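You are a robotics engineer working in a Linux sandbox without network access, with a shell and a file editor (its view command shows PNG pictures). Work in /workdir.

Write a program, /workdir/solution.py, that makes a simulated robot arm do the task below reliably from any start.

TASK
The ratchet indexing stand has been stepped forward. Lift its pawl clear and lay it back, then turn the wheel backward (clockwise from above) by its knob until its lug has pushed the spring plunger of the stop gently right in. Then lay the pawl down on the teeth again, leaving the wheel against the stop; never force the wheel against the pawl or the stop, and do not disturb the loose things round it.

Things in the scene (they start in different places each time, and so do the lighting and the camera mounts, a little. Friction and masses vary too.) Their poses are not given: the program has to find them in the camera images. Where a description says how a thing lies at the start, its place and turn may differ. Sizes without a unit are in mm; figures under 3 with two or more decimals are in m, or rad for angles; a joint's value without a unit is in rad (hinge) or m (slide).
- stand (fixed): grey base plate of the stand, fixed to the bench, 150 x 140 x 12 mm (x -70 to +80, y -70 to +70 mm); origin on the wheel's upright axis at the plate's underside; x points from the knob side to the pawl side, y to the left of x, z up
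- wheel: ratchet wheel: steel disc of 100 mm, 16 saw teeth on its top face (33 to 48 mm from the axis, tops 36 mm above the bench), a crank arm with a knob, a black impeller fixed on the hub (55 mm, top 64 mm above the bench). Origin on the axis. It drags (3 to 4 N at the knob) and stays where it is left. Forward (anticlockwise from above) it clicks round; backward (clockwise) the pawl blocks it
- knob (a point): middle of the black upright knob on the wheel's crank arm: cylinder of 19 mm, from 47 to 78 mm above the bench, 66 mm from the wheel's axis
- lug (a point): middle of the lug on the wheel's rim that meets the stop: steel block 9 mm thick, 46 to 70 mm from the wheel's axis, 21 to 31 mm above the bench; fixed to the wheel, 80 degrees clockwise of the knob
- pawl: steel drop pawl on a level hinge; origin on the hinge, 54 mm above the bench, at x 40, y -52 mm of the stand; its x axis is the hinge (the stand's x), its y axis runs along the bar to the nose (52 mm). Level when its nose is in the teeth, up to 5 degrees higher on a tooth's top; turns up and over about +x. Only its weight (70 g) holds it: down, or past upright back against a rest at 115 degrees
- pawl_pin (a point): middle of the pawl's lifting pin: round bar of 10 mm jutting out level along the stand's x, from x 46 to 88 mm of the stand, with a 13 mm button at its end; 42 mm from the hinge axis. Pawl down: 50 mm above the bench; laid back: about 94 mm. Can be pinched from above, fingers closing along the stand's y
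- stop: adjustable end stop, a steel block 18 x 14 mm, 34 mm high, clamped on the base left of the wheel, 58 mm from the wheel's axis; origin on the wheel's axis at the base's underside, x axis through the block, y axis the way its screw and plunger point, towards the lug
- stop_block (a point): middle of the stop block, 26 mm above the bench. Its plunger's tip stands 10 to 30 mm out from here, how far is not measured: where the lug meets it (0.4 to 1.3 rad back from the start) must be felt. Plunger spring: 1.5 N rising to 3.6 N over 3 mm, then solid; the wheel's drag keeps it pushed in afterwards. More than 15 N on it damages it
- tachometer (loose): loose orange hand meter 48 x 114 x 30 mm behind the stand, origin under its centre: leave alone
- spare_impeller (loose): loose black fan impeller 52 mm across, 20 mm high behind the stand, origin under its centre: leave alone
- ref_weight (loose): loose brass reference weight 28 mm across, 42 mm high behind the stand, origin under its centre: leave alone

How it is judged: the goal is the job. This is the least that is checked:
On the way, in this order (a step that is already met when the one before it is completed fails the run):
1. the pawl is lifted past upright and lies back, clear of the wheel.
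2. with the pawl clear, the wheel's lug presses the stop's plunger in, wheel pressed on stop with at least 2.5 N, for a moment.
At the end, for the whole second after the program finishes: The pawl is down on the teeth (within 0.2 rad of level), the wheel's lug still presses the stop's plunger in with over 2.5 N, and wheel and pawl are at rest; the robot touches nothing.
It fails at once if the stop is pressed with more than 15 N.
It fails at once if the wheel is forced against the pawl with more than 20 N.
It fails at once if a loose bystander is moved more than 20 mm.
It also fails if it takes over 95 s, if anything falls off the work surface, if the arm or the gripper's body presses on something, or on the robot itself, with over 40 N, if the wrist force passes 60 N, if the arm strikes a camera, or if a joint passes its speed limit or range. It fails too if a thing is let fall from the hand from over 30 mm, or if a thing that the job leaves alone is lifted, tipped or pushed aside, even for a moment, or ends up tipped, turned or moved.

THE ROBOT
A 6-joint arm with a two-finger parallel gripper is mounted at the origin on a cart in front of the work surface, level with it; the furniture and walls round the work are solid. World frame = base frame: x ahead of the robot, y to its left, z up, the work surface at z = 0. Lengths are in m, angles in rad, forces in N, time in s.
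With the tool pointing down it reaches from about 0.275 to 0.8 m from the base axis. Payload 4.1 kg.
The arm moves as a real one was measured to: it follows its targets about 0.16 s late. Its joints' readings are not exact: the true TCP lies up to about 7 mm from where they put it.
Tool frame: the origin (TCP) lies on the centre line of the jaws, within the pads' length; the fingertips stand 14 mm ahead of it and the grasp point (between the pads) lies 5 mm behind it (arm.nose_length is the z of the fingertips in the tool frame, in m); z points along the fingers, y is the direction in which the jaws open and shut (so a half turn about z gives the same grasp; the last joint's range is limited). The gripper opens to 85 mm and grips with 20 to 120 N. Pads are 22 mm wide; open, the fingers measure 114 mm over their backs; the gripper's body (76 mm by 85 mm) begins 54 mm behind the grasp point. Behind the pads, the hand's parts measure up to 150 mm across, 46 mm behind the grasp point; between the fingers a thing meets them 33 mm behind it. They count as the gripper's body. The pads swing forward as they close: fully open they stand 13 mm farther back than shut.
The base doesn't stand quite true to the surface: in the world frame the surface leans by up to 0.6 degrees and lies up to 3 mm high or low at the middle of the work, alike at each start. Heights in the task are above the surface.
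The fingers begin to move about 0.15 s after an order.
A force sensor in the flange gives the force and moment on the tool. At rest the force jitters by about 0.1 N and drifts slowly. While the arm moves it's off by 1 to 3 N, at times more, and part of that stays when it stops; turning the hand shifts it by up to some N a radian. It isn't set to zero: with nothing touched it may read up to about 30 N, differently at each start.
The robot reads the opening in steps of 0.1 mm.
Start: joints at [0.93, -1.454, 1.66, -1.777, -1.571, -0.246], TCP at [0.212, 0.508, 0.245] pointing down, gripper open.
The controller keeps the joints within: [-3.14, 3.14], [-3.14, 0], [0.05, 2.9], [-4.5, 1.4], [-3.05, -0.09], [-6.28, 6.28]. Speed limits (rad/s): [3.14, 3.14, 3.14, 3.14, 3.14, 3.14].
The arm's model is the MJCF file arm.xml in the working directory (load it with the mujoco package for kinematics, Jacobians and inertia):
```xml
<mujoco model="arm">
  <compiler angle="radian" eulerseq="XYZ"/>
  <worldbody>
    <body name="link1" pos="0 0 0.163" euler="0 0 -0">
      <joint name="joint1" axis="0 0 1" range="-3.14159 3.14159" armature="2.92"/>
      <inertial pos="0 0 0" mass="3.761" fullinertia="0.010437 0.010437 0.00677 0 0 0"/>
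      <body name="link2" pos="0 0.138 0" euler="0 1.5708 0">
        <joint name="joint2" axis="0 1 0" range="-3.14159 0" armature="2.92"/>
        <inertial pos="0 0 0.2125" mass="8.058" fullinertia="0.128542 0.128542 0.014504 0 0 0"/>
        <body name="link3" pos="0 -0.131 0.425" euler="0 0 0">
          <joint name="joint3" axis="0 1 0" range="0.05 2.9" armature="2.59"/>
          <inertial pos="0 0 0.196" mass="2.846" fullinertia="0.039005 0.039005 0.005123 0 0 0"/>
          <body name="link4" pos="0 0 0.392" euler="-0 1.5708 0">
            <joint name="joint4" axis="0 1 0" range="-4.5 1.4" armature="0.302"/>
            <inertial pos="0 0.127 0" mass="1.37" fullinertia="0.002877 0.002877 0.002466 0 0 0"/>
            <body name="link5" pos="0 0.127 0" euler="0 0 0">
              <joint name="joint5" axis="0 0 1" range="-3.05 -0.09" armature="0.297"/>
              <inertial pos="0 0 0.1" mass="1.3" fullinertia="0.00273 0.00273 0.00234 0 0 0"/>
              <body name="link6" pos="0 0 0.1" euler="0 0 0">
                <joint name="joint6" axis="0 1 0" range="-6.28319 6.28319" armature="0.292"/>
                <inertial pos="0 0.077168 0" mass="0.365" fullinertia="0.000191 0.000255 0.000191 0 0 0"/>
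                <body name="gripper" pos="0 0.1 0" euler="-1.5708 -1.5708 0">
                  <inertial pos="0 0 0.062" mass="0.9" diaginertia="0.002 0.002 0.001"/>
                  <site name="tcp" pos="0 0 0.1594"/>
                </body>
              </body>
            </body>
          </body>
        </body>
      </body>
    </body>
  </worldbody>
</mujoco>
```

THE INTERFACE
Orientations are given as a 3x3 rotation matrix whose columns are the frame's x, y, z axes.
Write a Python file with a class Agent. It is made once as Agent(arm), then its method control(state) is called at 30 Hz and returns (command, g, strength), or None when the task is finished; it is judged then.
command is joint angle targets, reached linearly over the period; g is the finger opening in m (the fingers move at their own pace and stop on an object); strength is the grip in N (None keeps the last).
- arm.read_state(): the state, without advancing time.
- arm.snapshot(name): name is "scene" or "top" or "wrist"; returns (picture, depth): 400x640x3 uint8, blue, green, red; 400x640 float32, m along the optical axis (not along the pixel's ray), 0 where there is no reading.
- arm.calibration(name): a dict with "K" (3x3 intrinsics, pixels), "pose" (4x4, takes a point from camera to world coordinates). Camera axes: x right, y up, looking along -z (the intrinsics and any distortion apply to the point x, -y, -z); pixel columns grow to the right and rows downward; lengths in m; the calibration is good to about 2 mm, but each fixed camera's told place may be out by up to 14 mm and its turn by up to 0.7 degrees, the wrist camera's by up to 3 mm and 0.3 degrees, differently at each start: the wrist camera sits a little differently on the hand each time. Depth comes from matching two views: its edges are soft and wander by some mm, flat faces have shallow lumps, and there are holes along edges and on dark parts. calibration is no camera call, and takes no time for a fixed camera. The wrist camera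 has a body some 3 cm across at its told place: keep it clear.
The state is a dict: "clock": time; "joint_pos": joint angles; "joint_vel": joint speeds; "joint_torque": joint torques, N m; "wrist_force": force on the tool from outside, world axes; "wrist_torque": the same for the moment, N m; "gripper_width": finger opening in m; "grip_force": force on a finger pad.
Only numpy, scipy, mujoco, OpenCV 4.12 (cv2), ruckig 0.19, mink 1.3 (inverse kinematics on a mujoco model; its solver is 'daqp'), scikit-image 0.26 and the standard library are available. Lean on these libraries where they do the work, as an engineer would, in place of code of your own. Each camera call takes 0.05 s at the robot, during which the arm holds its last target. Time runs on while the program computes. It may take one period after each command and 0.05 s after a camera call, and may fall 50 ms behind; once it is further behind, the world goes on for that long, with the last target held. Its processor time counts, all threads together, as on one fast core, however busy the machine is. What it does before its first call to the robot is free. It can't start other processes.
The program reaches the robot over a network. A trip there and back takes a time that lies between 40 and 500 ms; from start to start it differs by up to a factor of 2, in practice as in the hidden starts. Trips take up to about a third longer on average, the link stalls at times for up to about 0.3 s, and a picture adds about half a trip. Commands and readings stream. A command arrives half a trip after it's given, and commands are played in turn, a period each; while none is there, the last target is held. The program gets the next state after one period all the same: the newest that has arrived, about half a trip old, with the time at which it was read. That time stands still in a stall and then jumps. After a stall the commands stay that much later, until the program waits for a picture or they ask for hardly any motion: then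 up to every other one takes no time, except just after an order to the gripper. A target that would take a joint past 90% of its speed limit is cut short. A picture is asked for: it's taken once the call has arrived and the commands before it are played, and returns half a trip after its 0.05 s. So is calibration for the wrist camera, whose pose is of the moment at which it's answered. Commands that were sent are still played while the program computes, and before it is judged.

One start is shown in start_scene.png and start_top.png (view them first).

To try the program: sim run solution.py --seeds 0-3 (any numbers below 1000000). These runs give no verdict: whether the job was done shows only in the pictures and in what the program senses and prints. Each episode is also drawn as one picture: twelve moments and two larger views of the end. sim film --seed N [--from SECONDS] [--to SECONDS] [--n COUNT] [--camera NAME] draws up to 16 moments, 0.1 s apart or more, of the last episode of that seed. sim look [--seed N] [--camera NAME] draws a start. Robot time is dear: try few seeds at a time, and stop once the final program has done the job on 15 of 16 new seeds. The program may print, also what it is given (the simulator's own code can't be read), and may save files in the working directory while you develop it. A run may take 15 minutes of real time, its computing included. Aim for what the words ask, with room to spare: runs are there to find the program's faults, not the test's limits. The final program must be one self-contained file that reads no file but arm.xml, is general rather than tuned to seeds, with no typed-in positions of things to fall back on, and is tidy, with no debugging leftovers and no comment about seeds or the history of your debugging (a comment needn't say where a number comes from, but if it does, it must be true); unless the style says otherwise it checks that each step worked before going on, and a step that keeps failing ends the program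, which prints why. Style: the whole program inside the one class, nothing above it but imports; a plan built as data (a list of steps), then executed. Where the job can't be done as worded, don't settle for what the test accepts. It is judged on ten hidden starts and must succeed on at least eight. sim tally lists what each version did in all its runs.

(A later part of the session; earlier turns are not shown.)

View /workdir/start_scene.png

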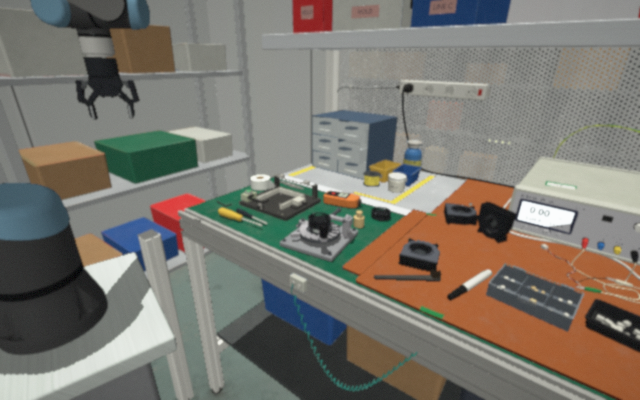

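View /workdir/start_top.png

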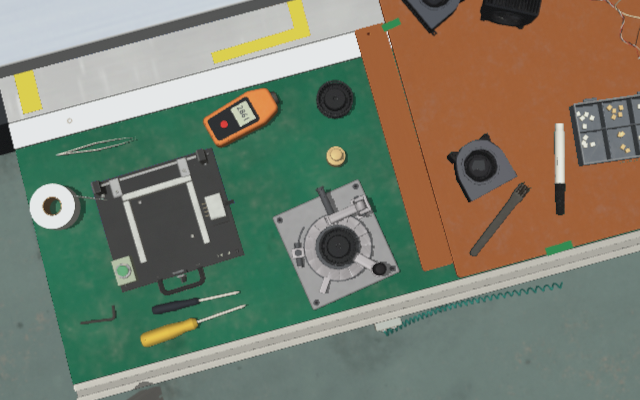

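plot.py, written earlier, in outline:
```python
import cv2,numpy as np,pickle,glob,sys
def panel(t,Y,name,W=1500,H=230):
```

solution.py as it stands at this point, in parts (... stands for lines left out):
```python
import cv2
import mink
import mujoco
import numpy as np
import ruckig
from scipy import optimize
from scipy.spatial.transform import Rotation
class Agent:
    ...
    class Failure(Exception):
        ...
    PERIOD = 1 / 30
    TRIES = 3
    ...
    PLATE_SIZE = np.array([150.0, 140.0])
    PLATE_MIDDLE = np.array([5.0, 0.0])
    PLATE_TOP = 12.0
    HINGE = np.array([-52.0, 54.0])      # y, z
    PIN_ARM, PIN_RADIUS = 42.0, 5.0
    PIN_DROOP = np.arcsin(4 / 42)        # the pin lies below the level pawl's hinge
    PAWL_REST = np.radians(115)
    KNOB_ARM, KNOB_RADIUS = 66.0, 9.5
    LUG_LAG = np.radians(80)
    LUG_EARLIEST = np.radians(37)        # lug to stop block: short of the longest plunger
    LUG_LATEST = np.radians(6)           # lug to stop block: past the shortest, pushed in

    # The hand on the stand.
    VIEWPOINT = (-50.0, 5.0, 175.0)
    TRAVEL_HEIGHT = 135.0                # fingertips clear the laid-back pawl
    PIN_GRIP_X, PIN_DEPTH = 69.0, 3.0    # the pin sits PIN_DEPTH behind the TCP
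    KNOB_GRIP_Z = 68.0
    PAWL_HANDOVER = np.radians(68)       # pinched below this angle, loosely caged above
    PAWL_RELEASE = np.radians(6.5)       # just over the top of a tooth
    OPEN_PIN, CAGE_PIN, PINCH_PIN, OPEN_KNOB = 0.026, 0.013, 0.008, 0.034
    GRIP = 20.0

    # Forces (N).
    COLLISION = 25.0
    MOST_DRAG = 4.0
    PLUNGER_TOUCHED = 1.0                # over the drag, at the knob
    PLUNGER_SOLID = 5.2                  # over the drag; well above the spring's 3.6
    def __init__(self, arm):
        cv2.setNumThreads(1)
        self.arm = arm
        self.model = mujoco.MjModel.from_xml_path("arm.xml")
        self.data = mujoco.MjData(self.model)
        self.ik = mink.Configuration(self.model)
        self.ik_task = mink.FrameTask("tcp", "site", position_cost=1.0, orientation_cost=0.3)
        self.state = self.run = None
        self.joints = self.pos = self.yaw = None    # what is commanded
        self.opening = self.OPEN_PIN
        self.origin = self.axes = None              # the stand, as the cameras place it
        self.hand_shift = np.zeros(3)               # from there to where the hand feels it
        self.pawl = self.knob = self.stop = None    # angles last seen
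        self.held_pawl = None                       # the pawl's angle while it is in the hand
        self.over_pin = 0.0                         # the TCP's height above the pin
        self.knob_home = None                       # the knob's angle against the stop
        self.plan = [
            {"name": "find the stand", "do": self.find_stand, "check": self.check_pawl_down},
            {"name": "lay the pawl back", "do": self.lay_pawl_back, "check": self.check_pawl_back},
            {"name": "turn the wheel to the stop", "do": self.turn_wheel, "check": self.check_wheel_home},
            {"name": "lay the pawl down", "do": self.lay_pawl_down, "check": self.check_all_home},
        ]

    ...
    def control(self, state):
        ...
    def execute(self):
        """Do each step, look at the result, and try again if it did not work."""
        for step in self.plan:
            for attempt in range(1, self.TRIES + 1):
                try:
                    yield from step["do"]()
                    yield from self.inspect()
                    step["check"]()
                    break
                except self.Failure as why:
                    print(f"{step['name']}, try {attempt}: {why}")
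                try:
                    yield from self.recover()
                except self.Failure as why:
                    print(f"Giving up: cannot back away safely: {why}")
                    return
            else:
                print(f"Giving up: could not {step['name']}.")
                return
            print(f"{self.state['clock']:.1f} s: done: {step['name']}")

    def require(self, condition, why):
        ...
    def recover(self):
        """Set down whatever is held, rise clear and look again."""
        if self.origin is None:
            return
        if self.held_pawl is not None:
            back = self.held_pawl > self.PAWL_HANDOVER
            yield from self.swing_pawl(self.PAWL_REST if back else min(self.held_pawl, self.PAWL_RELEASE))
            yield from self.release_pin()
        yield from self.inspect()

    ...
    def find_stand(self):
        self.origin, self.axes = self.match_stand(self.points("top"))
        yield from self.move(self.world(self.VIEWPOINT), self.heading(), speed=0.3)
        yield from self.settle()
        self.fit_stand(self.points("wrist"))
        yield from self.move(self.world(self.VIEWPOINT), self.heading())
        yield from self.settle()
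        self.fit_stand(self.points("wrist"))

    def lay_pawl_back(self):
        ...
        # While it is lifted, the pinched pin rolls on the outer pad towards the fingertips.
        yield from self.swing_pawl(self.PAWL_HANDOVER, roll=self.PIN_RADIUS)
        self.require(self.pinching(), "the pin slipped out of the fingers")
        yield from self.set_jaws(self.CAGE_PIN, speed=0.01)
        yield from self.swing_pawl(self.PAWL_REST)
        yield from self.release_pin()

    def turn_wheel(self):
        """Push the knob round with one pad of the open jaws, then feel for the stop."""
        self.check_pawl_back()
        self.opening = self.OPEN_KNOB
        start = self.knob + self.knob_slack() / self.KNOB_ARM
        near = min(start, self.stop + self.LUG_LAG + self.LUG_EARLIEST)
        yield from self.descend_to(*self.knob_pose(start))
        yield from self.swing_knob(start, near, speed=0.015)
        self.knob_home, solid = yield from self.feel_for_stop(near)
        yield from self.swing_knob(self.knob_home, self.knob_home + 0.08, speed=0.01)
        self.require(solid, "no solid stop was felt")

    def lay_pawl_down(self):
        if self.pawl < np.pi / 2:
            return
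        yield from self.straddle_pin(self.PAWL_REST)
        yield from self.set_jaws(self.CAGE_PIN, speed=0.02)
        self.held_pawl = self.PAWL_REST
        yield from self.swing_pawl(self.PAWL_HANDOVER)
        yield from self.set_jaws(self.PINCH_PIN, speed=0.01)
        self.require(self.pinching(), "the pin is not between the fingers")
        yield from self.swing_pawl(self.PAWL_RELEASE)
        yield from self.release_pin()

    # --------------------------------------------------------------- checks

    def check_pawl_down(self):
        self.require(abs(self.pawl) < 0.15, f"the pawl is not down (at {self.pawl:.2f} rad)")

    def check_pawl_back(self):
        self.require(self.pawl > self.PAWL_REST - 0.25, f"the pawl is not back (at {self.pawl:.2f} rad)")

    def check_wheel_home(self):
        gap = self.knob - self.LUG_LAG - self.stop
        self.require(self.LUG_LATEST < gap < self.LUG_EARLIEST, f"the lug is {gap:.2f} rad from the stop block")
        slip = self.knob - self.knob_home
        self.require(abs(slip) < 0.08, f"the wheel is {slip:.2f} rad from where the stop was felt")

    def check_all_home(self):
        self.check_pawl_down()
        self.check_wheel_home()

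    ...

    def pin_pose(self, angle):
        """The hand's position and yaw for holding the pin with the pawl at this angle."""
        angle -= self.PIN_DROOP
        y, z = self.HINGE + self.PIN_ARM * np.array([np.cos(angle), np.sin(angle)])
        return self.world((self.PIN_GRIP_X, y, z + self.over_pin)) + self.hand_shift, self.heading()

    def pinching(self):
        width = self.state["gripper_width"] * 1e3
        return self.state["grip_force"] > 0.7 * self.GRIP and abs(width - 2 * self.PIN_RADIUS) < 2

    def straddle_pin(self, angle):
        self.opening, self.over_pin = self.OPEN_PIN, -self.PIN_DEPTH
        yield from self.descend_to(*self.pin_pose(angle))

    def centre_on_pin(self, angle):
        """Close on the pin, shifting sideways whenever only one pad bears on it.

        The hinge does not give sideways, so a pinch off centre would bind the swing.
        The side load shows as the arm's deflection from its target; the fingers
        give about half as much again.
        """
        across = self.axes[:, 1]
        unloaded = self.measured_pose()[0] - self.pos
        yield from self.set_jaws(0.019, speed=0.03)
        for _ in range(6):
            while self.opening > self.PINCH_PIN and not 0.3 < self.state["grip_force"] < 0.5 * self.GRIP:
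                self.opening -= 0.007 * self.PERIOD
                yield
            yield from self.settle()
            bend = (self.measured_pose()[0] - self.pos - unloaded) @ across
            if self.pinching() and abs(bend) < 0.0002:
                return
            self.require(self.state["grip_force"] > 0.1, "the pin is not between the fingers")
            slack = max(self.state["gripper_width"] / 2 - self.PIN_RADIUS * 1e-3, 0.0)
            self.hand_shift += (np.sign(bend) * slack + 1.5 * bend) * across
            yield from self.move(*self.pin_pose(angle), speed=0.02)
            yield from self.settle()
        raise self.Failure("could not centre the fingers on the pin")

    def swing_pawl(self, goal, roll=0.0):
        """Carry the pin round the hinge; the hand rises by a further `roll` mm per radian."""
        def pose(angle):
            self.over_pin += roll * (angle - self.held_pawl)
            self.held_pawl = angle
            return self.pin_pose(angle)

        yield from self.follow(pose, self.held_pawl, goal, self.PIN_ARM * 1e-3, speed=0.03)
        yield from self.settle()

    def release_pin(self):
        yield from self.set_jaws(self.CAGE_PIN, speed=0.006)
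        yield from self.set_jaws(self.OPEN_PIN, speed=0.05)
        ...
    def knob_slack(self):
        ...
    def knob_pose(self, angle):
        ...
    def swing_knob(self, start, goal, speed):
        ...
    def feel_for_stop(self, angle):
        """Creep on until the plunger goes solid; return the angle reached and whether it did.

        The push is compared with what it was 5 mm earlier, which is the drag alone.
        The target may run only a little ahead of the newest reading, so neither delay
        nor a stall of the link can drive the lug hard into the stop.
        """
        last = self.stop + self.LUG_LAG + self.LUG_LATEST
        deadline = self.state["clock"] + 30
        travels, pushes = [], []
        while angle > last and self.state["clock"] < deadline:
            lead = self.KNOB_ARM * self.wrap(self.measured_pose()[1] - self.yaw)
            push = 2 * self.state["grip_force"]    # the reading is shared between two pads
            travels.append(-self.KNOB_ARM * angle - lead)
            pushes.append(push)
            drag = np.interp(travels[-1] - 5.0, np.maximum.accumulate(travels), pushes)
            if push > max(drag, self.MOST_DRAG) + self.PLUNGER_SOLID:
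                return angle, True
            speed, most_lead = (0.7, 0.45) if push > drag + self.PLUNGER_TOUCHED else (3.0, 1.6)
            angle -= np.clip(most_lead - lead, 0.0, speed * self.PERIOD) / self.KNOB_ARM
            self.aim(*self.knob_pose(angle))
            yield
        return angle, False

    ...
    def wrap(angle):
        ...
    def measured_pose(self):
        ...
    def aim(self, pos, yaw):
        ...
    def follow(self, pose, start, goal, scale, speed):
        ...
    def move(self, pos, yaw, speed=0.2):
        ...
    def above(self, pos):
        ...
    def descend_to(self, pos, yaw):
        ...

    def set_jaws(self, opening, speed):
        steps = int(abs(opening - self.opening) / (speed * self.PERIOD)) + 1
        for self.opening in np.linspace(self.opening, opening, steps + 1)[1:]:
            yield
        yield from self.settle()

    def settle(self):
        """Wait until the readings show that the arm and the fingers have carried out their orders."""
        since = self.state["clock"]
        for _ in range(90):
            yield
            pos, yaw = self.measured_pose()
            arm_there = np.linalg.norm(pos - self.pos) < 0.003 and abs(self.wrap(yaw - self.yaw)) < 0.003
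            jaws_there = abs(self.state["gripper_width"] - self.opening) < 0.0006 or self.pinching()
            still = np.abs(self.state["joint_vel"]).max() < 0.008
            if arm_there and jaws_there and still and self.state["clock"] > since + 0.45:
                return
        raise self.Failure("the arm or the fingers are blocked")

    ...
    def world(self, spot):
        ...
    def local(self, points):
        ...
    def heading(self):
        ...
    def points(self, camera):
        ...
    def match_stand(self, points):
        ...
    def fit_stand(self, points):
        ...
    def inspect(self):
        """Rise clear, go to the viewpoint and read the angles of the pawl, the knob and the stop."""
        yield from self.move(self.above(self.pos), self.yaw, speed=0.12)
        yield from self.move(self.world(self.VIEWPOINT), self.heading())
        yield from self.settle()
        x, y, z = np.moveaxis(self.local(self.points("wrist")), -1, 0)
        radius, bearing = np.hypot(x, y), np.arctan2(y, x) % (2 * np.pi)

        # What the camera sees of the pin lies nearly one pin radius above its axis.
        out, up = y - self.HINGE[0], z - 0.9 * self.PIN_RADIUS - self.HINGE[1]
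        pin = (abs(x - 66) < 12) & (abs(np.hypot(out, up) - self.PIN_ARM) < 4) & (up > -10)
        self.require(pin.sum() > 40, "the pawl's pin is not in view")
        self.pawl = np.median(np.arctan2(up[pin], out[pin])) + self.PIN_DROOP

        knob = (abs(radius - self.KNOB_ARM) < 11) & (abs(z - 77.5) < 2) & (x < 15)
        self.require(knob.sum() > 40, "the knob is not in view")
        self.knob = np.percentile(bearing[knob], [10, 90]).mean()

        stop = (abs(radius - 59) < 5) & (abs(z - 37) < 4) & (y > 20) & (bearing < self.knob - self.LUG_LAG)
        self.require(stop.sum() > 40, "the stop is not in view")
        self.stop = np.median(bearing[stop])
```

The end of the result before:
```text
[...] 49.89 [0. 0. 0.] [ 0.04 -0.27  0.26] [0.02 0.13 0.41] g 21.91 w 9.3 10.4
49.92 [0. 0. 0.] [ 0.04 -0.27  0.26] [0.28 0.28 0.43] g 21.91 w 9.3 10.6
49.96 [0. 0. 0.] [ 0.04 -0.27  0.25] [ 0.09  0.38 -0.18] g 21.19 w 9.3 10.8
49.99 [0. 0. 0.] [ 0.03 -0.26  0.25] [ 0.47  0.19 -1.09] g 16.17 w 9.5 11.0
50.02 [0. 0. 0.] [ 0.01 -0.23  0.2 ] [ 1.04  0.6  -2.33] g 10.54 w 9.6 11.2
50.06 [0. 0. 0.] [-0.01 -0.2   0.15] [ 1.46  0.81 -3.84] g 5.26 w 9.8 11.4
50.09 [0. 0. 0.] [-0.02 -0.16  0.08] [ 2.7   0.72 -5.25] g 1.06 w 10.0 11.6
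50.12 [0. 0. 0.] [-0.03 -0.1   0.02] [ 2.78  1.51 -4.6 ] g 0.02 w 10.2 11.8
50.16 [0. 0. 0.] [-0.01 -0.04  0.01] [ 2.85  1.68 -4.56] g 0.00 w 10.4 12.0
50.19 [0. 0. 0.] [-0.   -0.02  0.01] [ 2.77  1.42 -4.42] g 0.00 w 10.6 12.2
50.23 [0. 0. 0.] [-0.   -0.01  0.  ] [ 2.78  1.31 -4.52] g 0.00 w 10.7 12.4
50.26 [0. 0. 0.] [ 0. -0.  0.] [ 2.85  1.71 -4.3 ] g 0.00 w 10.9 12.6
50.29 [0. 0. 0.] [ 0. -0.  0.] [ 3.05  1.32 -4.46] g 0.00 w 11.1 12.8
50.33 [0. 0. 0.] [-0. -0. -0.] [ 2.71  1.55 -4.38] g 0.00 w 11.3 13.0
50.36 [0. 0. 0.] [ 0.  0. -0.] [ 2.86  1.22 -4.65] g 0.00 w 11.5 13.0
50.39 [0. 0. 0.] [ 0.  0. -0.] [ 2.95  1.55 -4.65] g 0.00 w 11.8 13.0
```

```bash
cd /workdir; python - <<'E'
s=open('solution.py').read()
def rep(a,b):
    global s
    assert s.count(a)==1,a
    s=s.replace(a,b)
rep("""and not 0.3 < self.state["grip_force"] < 0.5 * self.GRIP:""","and not self.one_pad_bears():")
rep("""    def pinching(self):
        width = self.state["gripper_width"] * 1e3
        return self.state["grip_force"] > 0.7 * self.GRIP and abs(width - 2 * self.PIN_RADIUS) < 2
""","""    def pin_slack(self):
        \"\"\"The gap between a centred pin and each pad, in mm.\"\"\"
        return self.state["gripper_width"] * 1e3 / 2 - self.PIN_RADIUS

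    def pinching(self):
        return self.state["grip_force"] > self.GRIP / 2 and abs(self.pin_slack()) < 1

    def one_pad_bears(self):
        return self.state["grip_force"] > 0.3 and self.pin_slack() > 0.2
""")
rep("""            if self.pinching() and abs(bend) < 0.0002:""","""            if self.opening <= self.PINCH_PIN and self.pinching() and abs(bend) < 0.0002:""")
rep("""            slack = max(self.state["gripper_width"] / 2 - self.PIN_RADIUS * 1e-3, 0.0)
""","""            slack = max(self.pin_slack(), 0.0) * 1e-3
""")
rep("""        yield from self.swing_pawl(self.PAWL_RELEASE)
        yield from self.release_pin()
""","""        yield from self.swing_pawl(self.PAWL_OVER_TEETH)
        # Held only lightly, the pin slides up the pads once the nose is seated.
        yield from self.set_jaws(self.LIGHT_PIN, speed=0.01)
        if self.state["grip_force"] < self.GRIP / 3:
            yield from self.swing_pawl(0.0, speed=0.008)
        yield from self.release_pin()
""")
rep("min(self.held_pawl, self.PAWL_RELEASE))\n            yield from self.release_pin()","min(self.held_pawl, self.PAWL_OVER_TEETH))\n        if self.opening < self.OPEN_PIN:\n            yield from self.release_pin()")
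rep("    PAWL_RELEASE = np.radians(6.5)       # just over the top of a tooth\n","    PAWL_OVER_TEETH = np.radians(9)      # the nose is clear of the tooth tops\n")
rep("    OPEN_PIN, CAGE_PIN, PINCH_PIN, OPEN_KNOB = 0.026, 0.013, 0.008, 0.034\n","    OPEN_PIN, CAGE_PIN, LIGHT_PIN, PINCH_PIN = 0.026, 0.013, 0.00975, 0.008\n    OPEN_KNOB = 0.034\n")
rep("def swing_pawl(self, goal, roll=0.0):","def swing_pawl(self, goal, roll=0.0, speed=0.03):")
rep("self.PIN_ARM * 1e-3, speed=0.03)","self.PIN_ARM * 1e-3, speed)")
rep("""            print(f"{self.state['clock']:.1f} s: done: {step['name']}")""","""            print(f"{self.state['clock']:.1f} s, {step['name']}: done; pawl at {self.pawl:.2f} rad, "
                  f"lug {self.lug_to_stop():.3f} rad from the stop block")""")
rep("        gap = self.knob - self.LUG_LAG - self.stop\n","        gap = self.lug_to_stop()\n")
rep("    def check_pawl_down(self):","    def lug_to_stop(self):\n        return self.knob - self.LUG_LAG - self.stop\n\n    def check_pawl_down(self):")
rep("""                return angle, True
""","""                print(f"The plunger is right in: pushing with {push:.1f} N against a drag of {drag:.1f} N")
                return angle, True
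""")
open('solution.py','w').write(s)
E
cat > sheet.py <<'E'
import cv2,numpy as np,pickle,glob,sys
from plot import panel
rows=[]
for f in sorted(glob.glob('d/r_*'))[-int(sys.argv[1]):]:
    log,pics=pickle.load(open(f,'rb'))
    l=[x for x in log if x[5]=='turn_wheel' and x[0]['grip_force']>0]
    if not l: continue
    a=panel(np.array([x[0]['clock'] for x in l]),[2*x[0]['grip_force'] for x in l],f+' push',W=650,H=300)
    l=[x for x in log if x[5]=='lay_pawl_down'][-230:]
    F=np.array([x[0]['wrist_force'] for x in l]);F-=F[-5:].mean(0)
    b=panel(np.array([x[0]['clock'] for x in l]),np.c_[F,[x[0]['grip_force']/2 for x in l]],'lowering',W=550,H=300)
    im=[p for p in pics if p[1]=='turn_wheel'][-1][2]
    rows.append(np.hstack([a,b,cv2.resize(im[75:175,115:215],None,fx=3,fy=3,interpolation=cv2.INTER_CUBIC)]))
cv2.imwrite('z.png',np.vstack(rows))
E
cat solution.py dev_tail.py > dev.py; sim run dev.py --seeds 1-4; python sheet.py 4
```

View /workdir/z.png

```text
seed 1: ran (58.47 s, 0.15 s of it while the program computed)
  peaks (forces smoothed over 0.04 s; joint_speed as a share of its limit): {'wrist_N': 13.13, 'joint_speed': 0.44}
  printed:
      pawl 0.4 knob 216.17 stop 70.13 home None shift 0.0
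    5.2 s, find the stand: done; pawl at 0.01 rad, lug 1.153 rad from the stop block
      pawl 113.0 knob 216.28 stop 70.13 home None shift -0.6
    22.0 s, lay the pawl back: done; pawl at 1.97 rad, lug 1.155 rad from the stop block
    The plunger is right in: pushing with 9.3 N against a drag of 3.9 N
      pawl 112.8 knob 173.89 stop 69.79 home 173.66 shift -0.6
    40.5 s, turn the wheel to the stop: done; pawl at 1.97 rad, lug 0.421 rad from the stop block
      pawl 1.2 knob 173.73 stop 70.11 home 173.66 shift -0.6
    56.9 s, lay the pawl down: done; pawl at 0.02 rad, lug 0.412 rad from the stop block
      peak push 9.9 drag 4.0 origin [ 0.544 -0.045  0.006] yaw 35
      d/r_1799218366117.pk
seed 2: ran (62.23 s, 0.17 s of it while the program computed)
  peaks (forces smoothed over 0.04 s; joint_speed as a share of its limit): {'wrist_N': 11.06, 'joint_speed': 0.45}
  printed:
      pawl 0.5 knob 217.34 stop 70.21 home None shift 0.0
    5.3 s, find the stand: done; pawl at 0.01 rad, lug 1.172 rad from the stop block
      pawl 113.0 knob 217.46 stop 70.05 home None shift 3.0
    22.4 s, lay the pawl back: done; pawl at 1.97 rad, lug 1.177 rad from the stop block
    The plunger is right in: pushing with 9.3 N against a drag of 3.8 N
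      pawl 113.3 knob 167.12 stop 70.31 home 166.92 shift 3.0
    44.2 s, turn the wheel to the stop: done; pawl at 1.98 rad, lug 0.293 rad from the stop block
      pawl 4.7 knob 167.34 stop 70.30 home 166.92 shift 3.0
    60.6 s, lay the pawl down: done; pawl at 0.08 rad, lug 0.297 rad from the stop block
      peak push 9.9 drag 3.9 origin [ 0.554 -0.04   0.005] yaw 1
      d/r_1799218369790.pk
seed 3: ran (59.63 s, 0.37 s of it while the program computed)
  peaks (forces smoothed over 0.04 s; joint_speed as a share of its limit): {'wrist_N': 11.27, 'joint_speed': 0.45}
  printed:
      pawl 0.4 knob 215.99 stop 66.37 home None shift 0.0
    5.3 s, find the stand: done; pawl at 0.01 rad, lug 1.215 rad from the stop block
      pawl 114.0 knob 216.12 stop 66.57 home None shift 1.2
    22.1 s, lay the pawl back: done; pawl at 1.99 rad, lug 1.214 rad from the stop block
    The plunger is right in: pushing with 9.3 N against a drag of 4.1 N
      pawl 114.1 knob 169.32 stop 66.34 home 168.43 shift 1.2
    41.7 s, turn the wheel to the stop: done; pawl at 1.99 rad, lug 0.401 rad from the stop block
      pawl 4.6 knob 167.45 stop 66.49 home 168.43 shift 1.2
    58.1 s, lay the pawl down: done; pawl at 0.08 rad, lug 0.366 rad from the stop block
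      peak push 9.8 drag 4.2 origin [ 0.503 -0.033  0.006] yaw 8
      d/r_1799218364052.pk
seed 4: ran (58.89 s, 0.31 s of it while the program computed)
  peaks (forces smoothed over 0.04 s; joint_speed as a share of its limit): {'wrist_N': 12.8, 'joint_speed': 0.44}
  printed:
      pawl 0.5 knob 216.11 stop 52.22 home None shift 0.0
    5.5 s, find the stand: done; pawl at 0.01 rad, lug 1.464 rad from the stop block
      pawl 113.0 knob 216.12 stop 51.78 home None shift 1.4
    22.4 s, lay the pawl back: done; pawl at 1.97 rad, lug 1.472 rad from the stop block
    The plunger is right in: pushing with 9.2 N against a drag of 4.0 N
      pawl 113.1 knob 158.53 stop 52.06 home 158.72 shift 1.4
    40.8 s, turn the wheel to the stop: done; pawl at 1.97 rad, lug 0.462 rad from the stop block
      pawl 3.3 knob 158.62 stop 51.71 home 158.72 shift 1.4
    57.3 s, lay the pawl down: done; pawl at 0.06 rad, lug 0.470 rad from the stop block
      peak push 10.0 drag 4.2 origin [ 0.528 -0.051  0.002] yaw 27
      d/r_1799218374925.pk
seed 1 drawn, picture: /workdir/pics/film_12_1.png
seed 2 drawn, picture: /workdir/pics/film_12_2.png
seed 3 drawn, picture: /workdir/pics/film_12_3.png
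seed 4 drawn, picture: /workdir/pics/film_12_4.png
4 run
```

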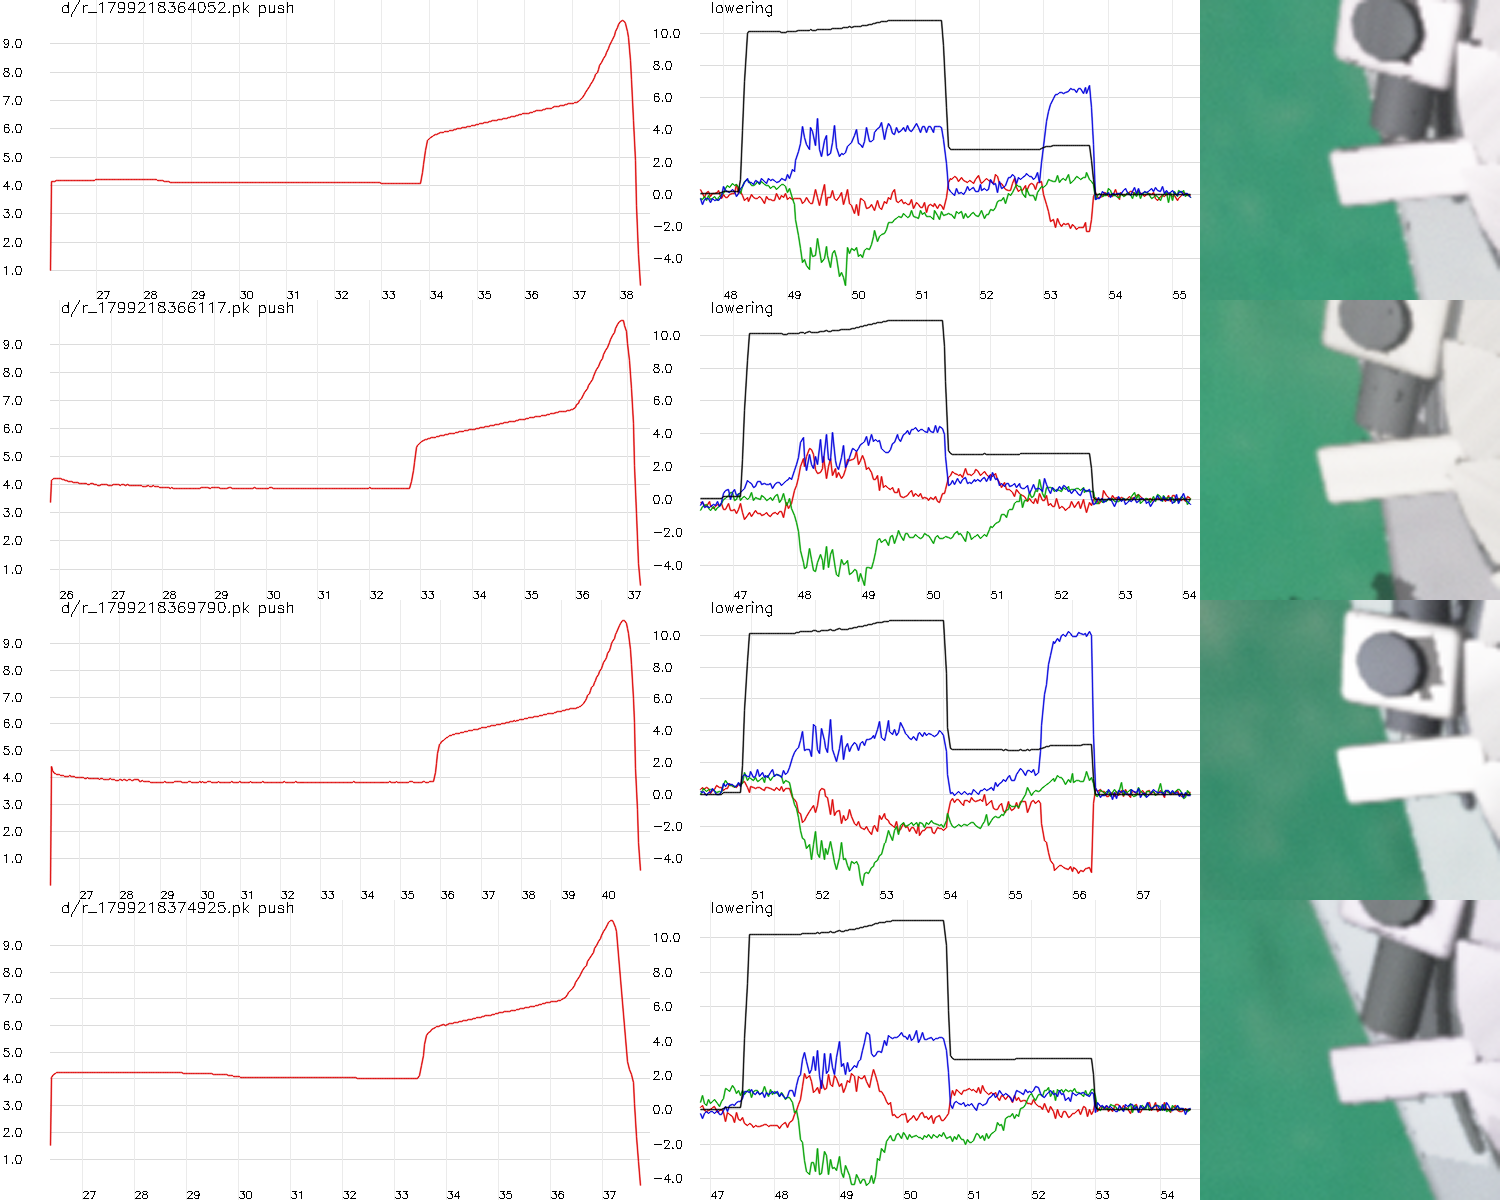

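```bash
cd /workdir; cat > t6.py <<'E'
import cv2,numpy as np,pickle,glob,sys
from solution import Agent
rows=[]
for f in sorted(glob.glob('d/r_*'))[-4:]:
    log,pics=pickle.load(open(f,'rb'));pics=[p for p in pics if len(p)==5]
    class R:
        def snapshot(s,n): return s.p[2],s.p[3]
        def calibration(s,n): return s.p[4]
    r=R();A=Agent(r);r.p=pics[0];A.origin,A.axes=A.match_stand(A.points('top'))
    for r.p in pics[1:3]: A.fit_stand(A.points('wrist'))
    row=[]
    for r.p in pics[3:]:
        x,y,z=np.moveaxis(A.local(A.points('wrist')),-1,0);rad,b=np.hypot(x,y),np.degrees(np.arctan2(y,x))%360
        k=(abs(rad-66)<11)&(abs(z-77.5)<2)&(x<15);kb=np.percentile(b[k],[10,90]).mean()
        near=abs(b-kb)<25
        c=near&(abs(rad-44)<9)&(abs(z-44.5)<1.5)
        l=(abs(b-kb+80)<12)&(abs(rad-66.5)<2.5)&(abs(z-31)<1.2)
        print(f,k.sum(),'%.2f'%kb,'crank',c.sum(),'%.2f %.1f'%(np.median(b[c]),np.median(z[c])),'lug',l.sum(),'%.2f'%(np.median(b[l])+80))
        im=r.p[2].copy();im[r.p[3]==0]=(255,0,255);im[k]=(0,0,255);im[c]=(255,0,0);im[l]=(0,255,255)
        row.append(cv2.resize(im[60:270,210:410],None,fx=2,fy=2))
    rows.append(np.hstack(row))
cv2.imwrite('z.png',np.vstack(rows))
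E
python t6.py
```

View /workdir/z.png

```text
d/r_1799218364052.pk 343 215.99 crank 265 216.28 43.9 lug 44 216.33
d/r_1799218364052.pk 346 216.12 crank 290 215.96 44.0 lug 40 216.31
d/r_1799218364052.pk 296 169.32 crank 299 168.88 43.9 lug 44 168.56
d/r_1799218364052.pk 236 167.45 crank 314 168.72 44.0 lug 47 169.14
d/r_1799218366117.pk 342 216.17 crank 290 215.72 43.9 lug 29 215.91
d/r_1799218366117.pk 350 216.28 crank 290 216.01 43.8 lug 33 215.96
d/r_1799218366117.pk 331 173.89 crank 290 173.58 43.9 lug 43 172.94
d/r_1799218366117.pk 317 173.73 crank 297 173.75 43.9 lug 47 173.43
d/r_1799218369790.pk 247 217.34 crank 307 217.16 43.9 lug 29 216.32
d/r_1799218369790.pk 275 217.46 crank 302 216.98 43.9 lug 35 216.69
d/r_1799218369790.pk 343 167.12 crank 273 167.64 43.8 lug 48 166.65
d/r_1799218369790.pk 338 167.34 crank 303 167.61 43.8 lug 53 166.21
d/r_1799218374925.pk 334 216.11 crank 290 216.41 44.0 lug 38 216.61
d/r_1799218374925.pk 341 216.12 crank 300 215.90 43.9 lug 37 216.38
d/r_1799218374925.pk 328 158.53 crank 280 158.86 44.0 lug 52 158.46
d/r_1799218374925.pk 335 158.62 crank 294 158.76 43.9 lug 51 158.67
```

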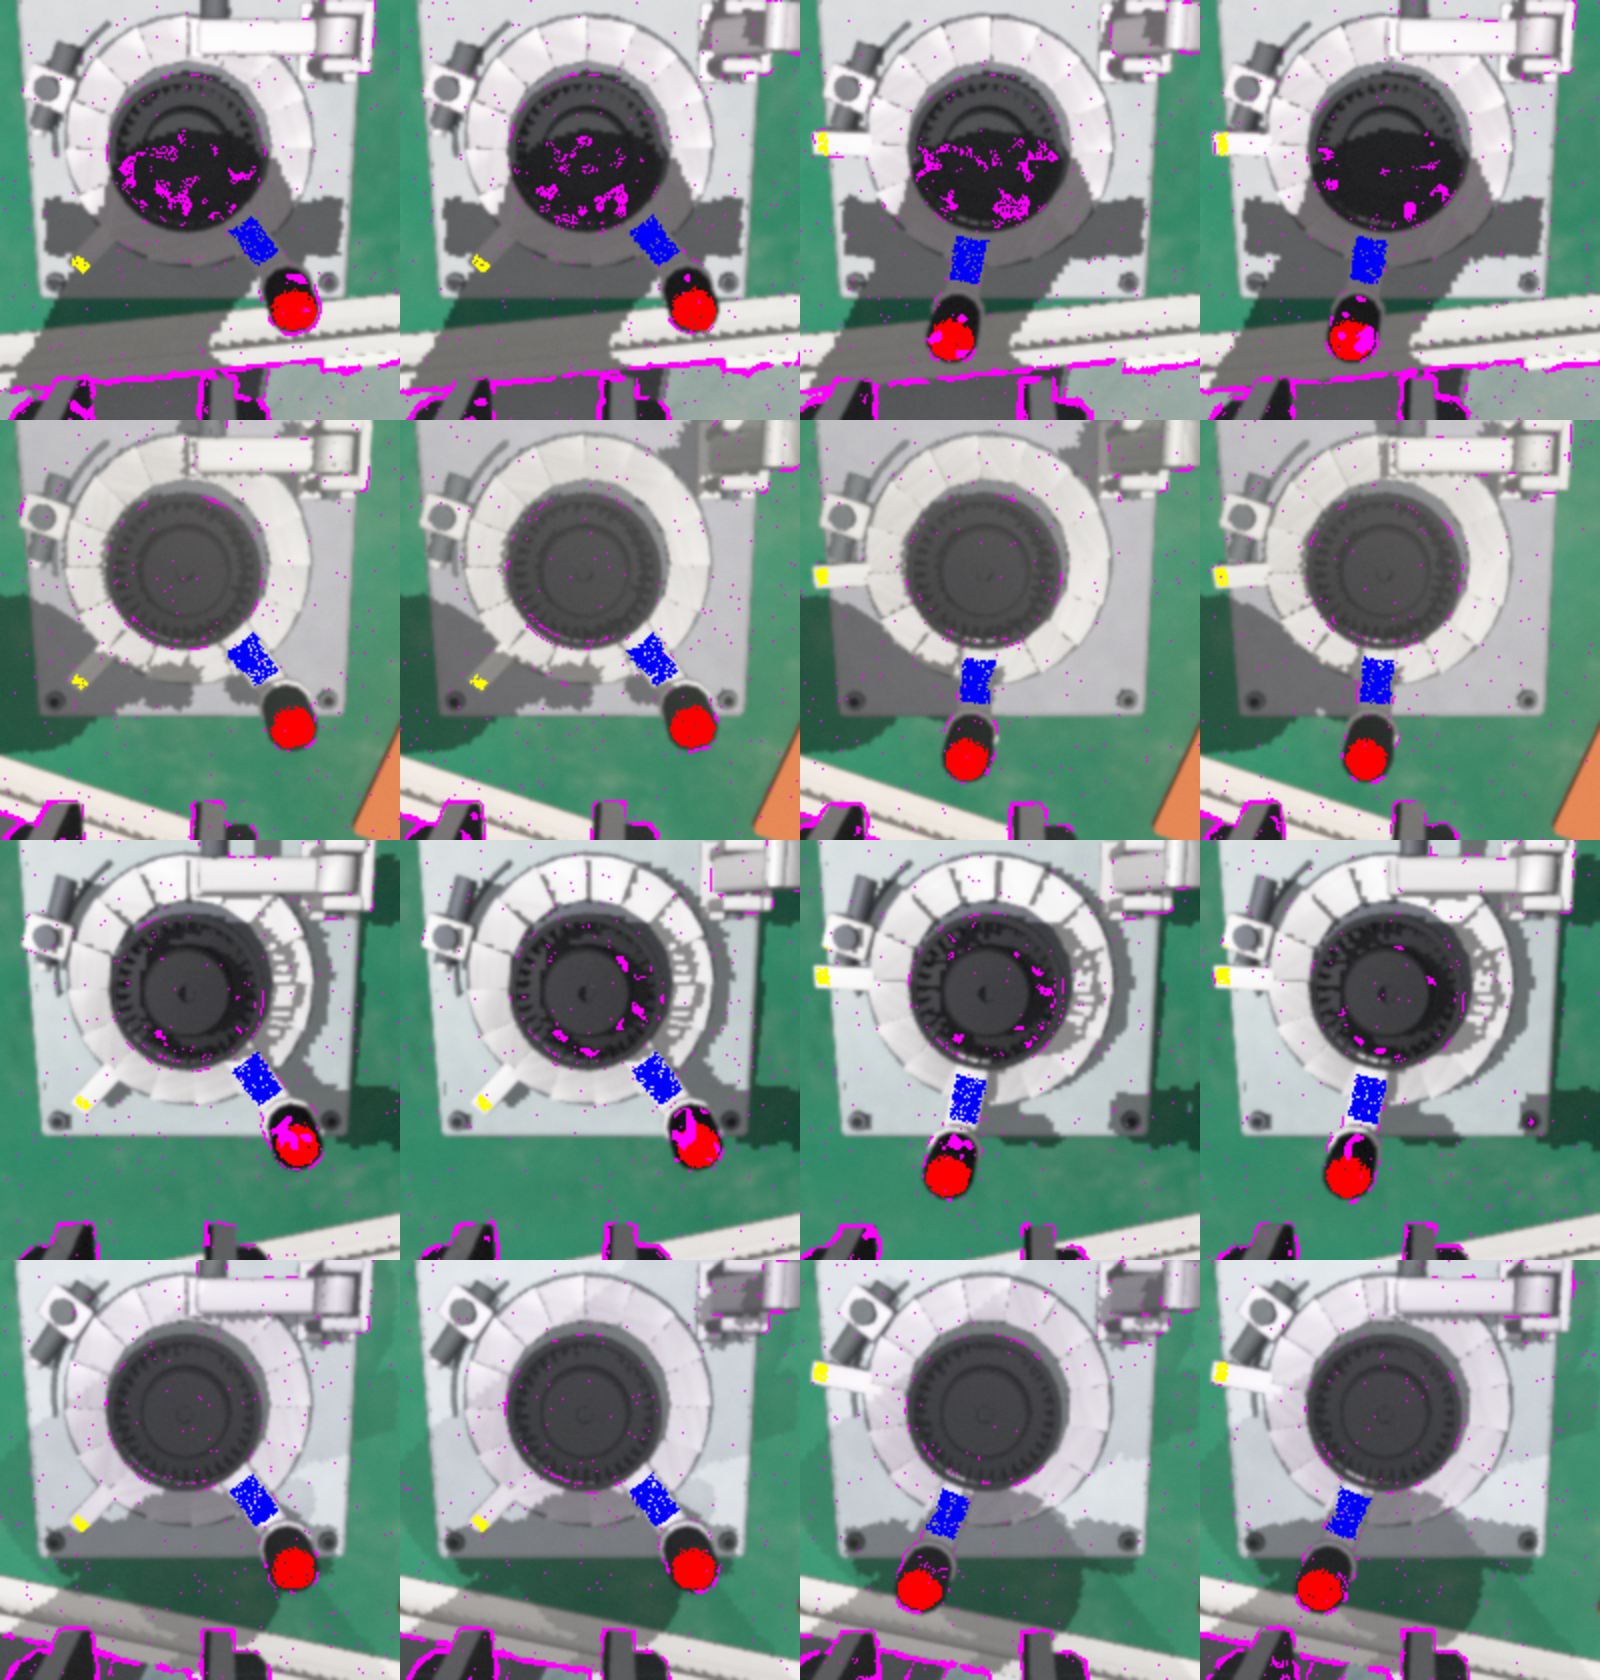

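```bash
cd /workdir; python - <<'E'
s=open('solution.py').read()
def rep(a,b):
    global s
    assert s.count(a)==1,a
    s=s.replace(a,b)
rep("""        knob = (abs(radius - self.KNOB_ARM) < 11) & (abs(z - 77.5) < 2) & (x < 15)
        self.require(knob.sum() > 40, "the knob is not in view")
        self.knob = np.percentile(bearing[knob], [10, 90]).mean()
""","""        # The black knob leaves holes in the depth picture; the steel crank arm under it does not.
        crank = bearing[(abs(radius - 44) < 9) & (abs(z - 44) < 1.5) & (x < 15)]
        self.require(len(crank) > 80, "the crank arm is not in view")
        self.knob = np.median(crank[abs(crank - np.median(crank)) < 0.3])
""")
rep("0.00975","0.0099")
rep("self.swing_pawl(0.0, speed=0.008)","self.swing_pawl(self.PAWL_SEATED, speed=0.01)")
rep("    OPEN_PIN, CAGE","    PAWL_SEATED = np.radians(-3)         # a little past level, to be sure of reaching the teeth\n    OPEN_PIN, CAGE")
rep("""    def check_wheel_home(self):
""","""    def check_wheel_home(self, tolerance=0.08):
""")
rep("""abs(slip) < 0.08, f"the wheel is {slip:.2f} rad from where the stop was felt")
""","""abs(slip) < tolerance, f"the wheel is {slip:.3f} rad from where it met the stop")
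        self.knob_home = self.knob    # later looks are compared with this one
""")
rep("        self.check_wheel_home()\n","        self.check_wheel_home(tolerance=0.02)\n")
rep("        if self.origin is None:\n            return\n","        if self.stop is None:    # nothing has been approached yet\n            return\n")
rep("""        self.origin, self.axes = self.match_stand(self.points("top"))
        yield from self.move(self.world(self.VIEWPOINT), self.heading(), speed=0.3)
        yield from self.settle()
        self.fit_stand(self.points("wrist"))
        yield from self.move(self.world(self.VIEWPOINT), self.heading())
        yield from self.settle()
        self.fit_stand(self.points("wrist"))
""","""        if self.origin is None:
            self.origin, self.axes = self.match_stand(self.points("top"))
        for speed in (0.3, 0.1):
            yield from self.move(self.world(self.VIEWPOINT), self.heading(), speed)
            yield from self.settle()
            self.fit_stand(self.points("wrist"))
""")
rep("cannot back away safely","could not recover")
rep("""speed=0.02)
            yield from self.settle()
        raise""","""speed=0.02)
            yield from self.settle(least=0.8)
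        raise""")
rep("def settle(self):","def settle(self, least=0.45):")
rep("since + 0.45","since + least")
open('solution.py','w').write(s)
E
cat solution.py dev_tail.py > dev.py; sim run dev.py --seeds 5-7; python sheet.py 3
```

View /workdir/z.png

```text
seed 5: ran (60.35 s, 0.19 s of it while the program computed)
  peaks (forces smoothed over 0.04 s; joint_speed as a share of its limit): {'wrist_N': 10.62, 'joint_speed': 0.45}
  printed:
      pawl 0.7 knob 216.79 stop 74.23 home None shift 0.0
    5.3 s, find the stand: done; pawl at 0.01 rad, lug 1.092 rad from the stop block
      pawl 113.6 knob 216.56 stop 74.19 home None shift 2.7
    22.7 s, lay the pawl back: done; pawl at 1.98 rad, lug 1.089 rad from the stop block
    The plunger is right in: pushing with 9.9 N against a drag of 4.7 N
      pawl 113.7 knob 173.92 stop 73.83 home 174.25 shift 2.7
    42.5 s, turn the wheel to the stop: done; pawl at 1.98 rad, lug 0.351 rad from the stop block
      pawl 1.5 knob 173.54 stop 73.90 home 173.92 shift 2.7
    58.8 s, lay the pawl down: done; pawl at 0.03 rad, lug 0.343 rad from the stop block
      peak push 10.5 drag 4.7 origin [ 0.516 -0.064  0.003] yaw 8
      d/r_1799218520804.pk
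seed 6: ran (63.68 s, 0.17 s of it while the program computed)
  peaks (forces smoothed over 0.04 s; joint_speed as a share of its limit): {'wrist_N': 12.65, 'joint_speed': 0.43}
  printed:
      pawl 0.3 knob 217.31 stop 65.08 home None shift 0.0
    5.2 s, find the stand: done; pawl at 0.01 rad, lug 1.261 rad from the stop block
      pawl 113.6 knob 217.00 stop 64.94 home None shift 2.0
    22.5 s, lay the pawl back: done; pawl at 1.98 rad, lug 1.258 rad from the stop block
    The plunger is right in: pushing with 9.3 N against a drag of 3.8 N
      pawl 113.7 knob 160.83 stop 65.08 home 159.83 shift 2.0
    45.6 s, turn the wheel to the stop: done; pawl at 1.98 rad, lug 0.275 rad from the stop block
      pawl 3.3 knob 160.78 stop 65.05 home 160.83 shift 2.0
    62.1 s, lay the pawl down: done; pawl at 0.06 rad, lug 0.274 rad from the stop block
      peak push 10.0 drag 3.9 origin [ 0.565 -0.03   0.007] yaw 23
      d/r_1799218522805.pk
seed 7: ran (59.72 s, 0.19 s of it while the program computed)
  peaks (forces smoothed over 0.04 s; joint_speed as a share of its limit): {'wrist_N': 12.34, 'joint_speed': 0.45}
  printed:
      pawl 0.1 knob 216.49 stop 60.34 home None shift 0.0
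    5.3 s, find the stand: done; pawl at 0.00 rad, lug 1.329 rad from the stop block
      pawl 113.7 knob 216.85 stop 60.46 home None shift 0.7
    22.3 s, lay the pawl back: done; pawl at 1.98 rad, lug 1.333 rad from the stop block
    The plunger is right in: pushing with 9.3 N against a drag of 3.8 N
      pawl 113.7 knob 165.42 stop 60.51 home 164.54 shift 0.7
    41.6 s, turn the wheel to the stop: done; pawl at 1.98 rad, lug 0.435 rad from the stop block
      pawl 4.1 knob 165.65 stop 60.64 home 165.42 shift 0.7
    58.1 s, lay the pawl down: done; pawl at 0.07 rad, lug 0.436 rad from the stop block
      peak push 9.8 drag 4.0 origin [ 0.52  -0.024  0.005] yaw 16
      d/r_1799218519915.pk
seed 5 drawn, picture: /workdir/pics/film_15_5.png
seed 6 drawn, picture: /workdir/pics/film_15_6.png
seed 7 drawn, picture: /workdir/pics/film_15_7.png
3 run
```

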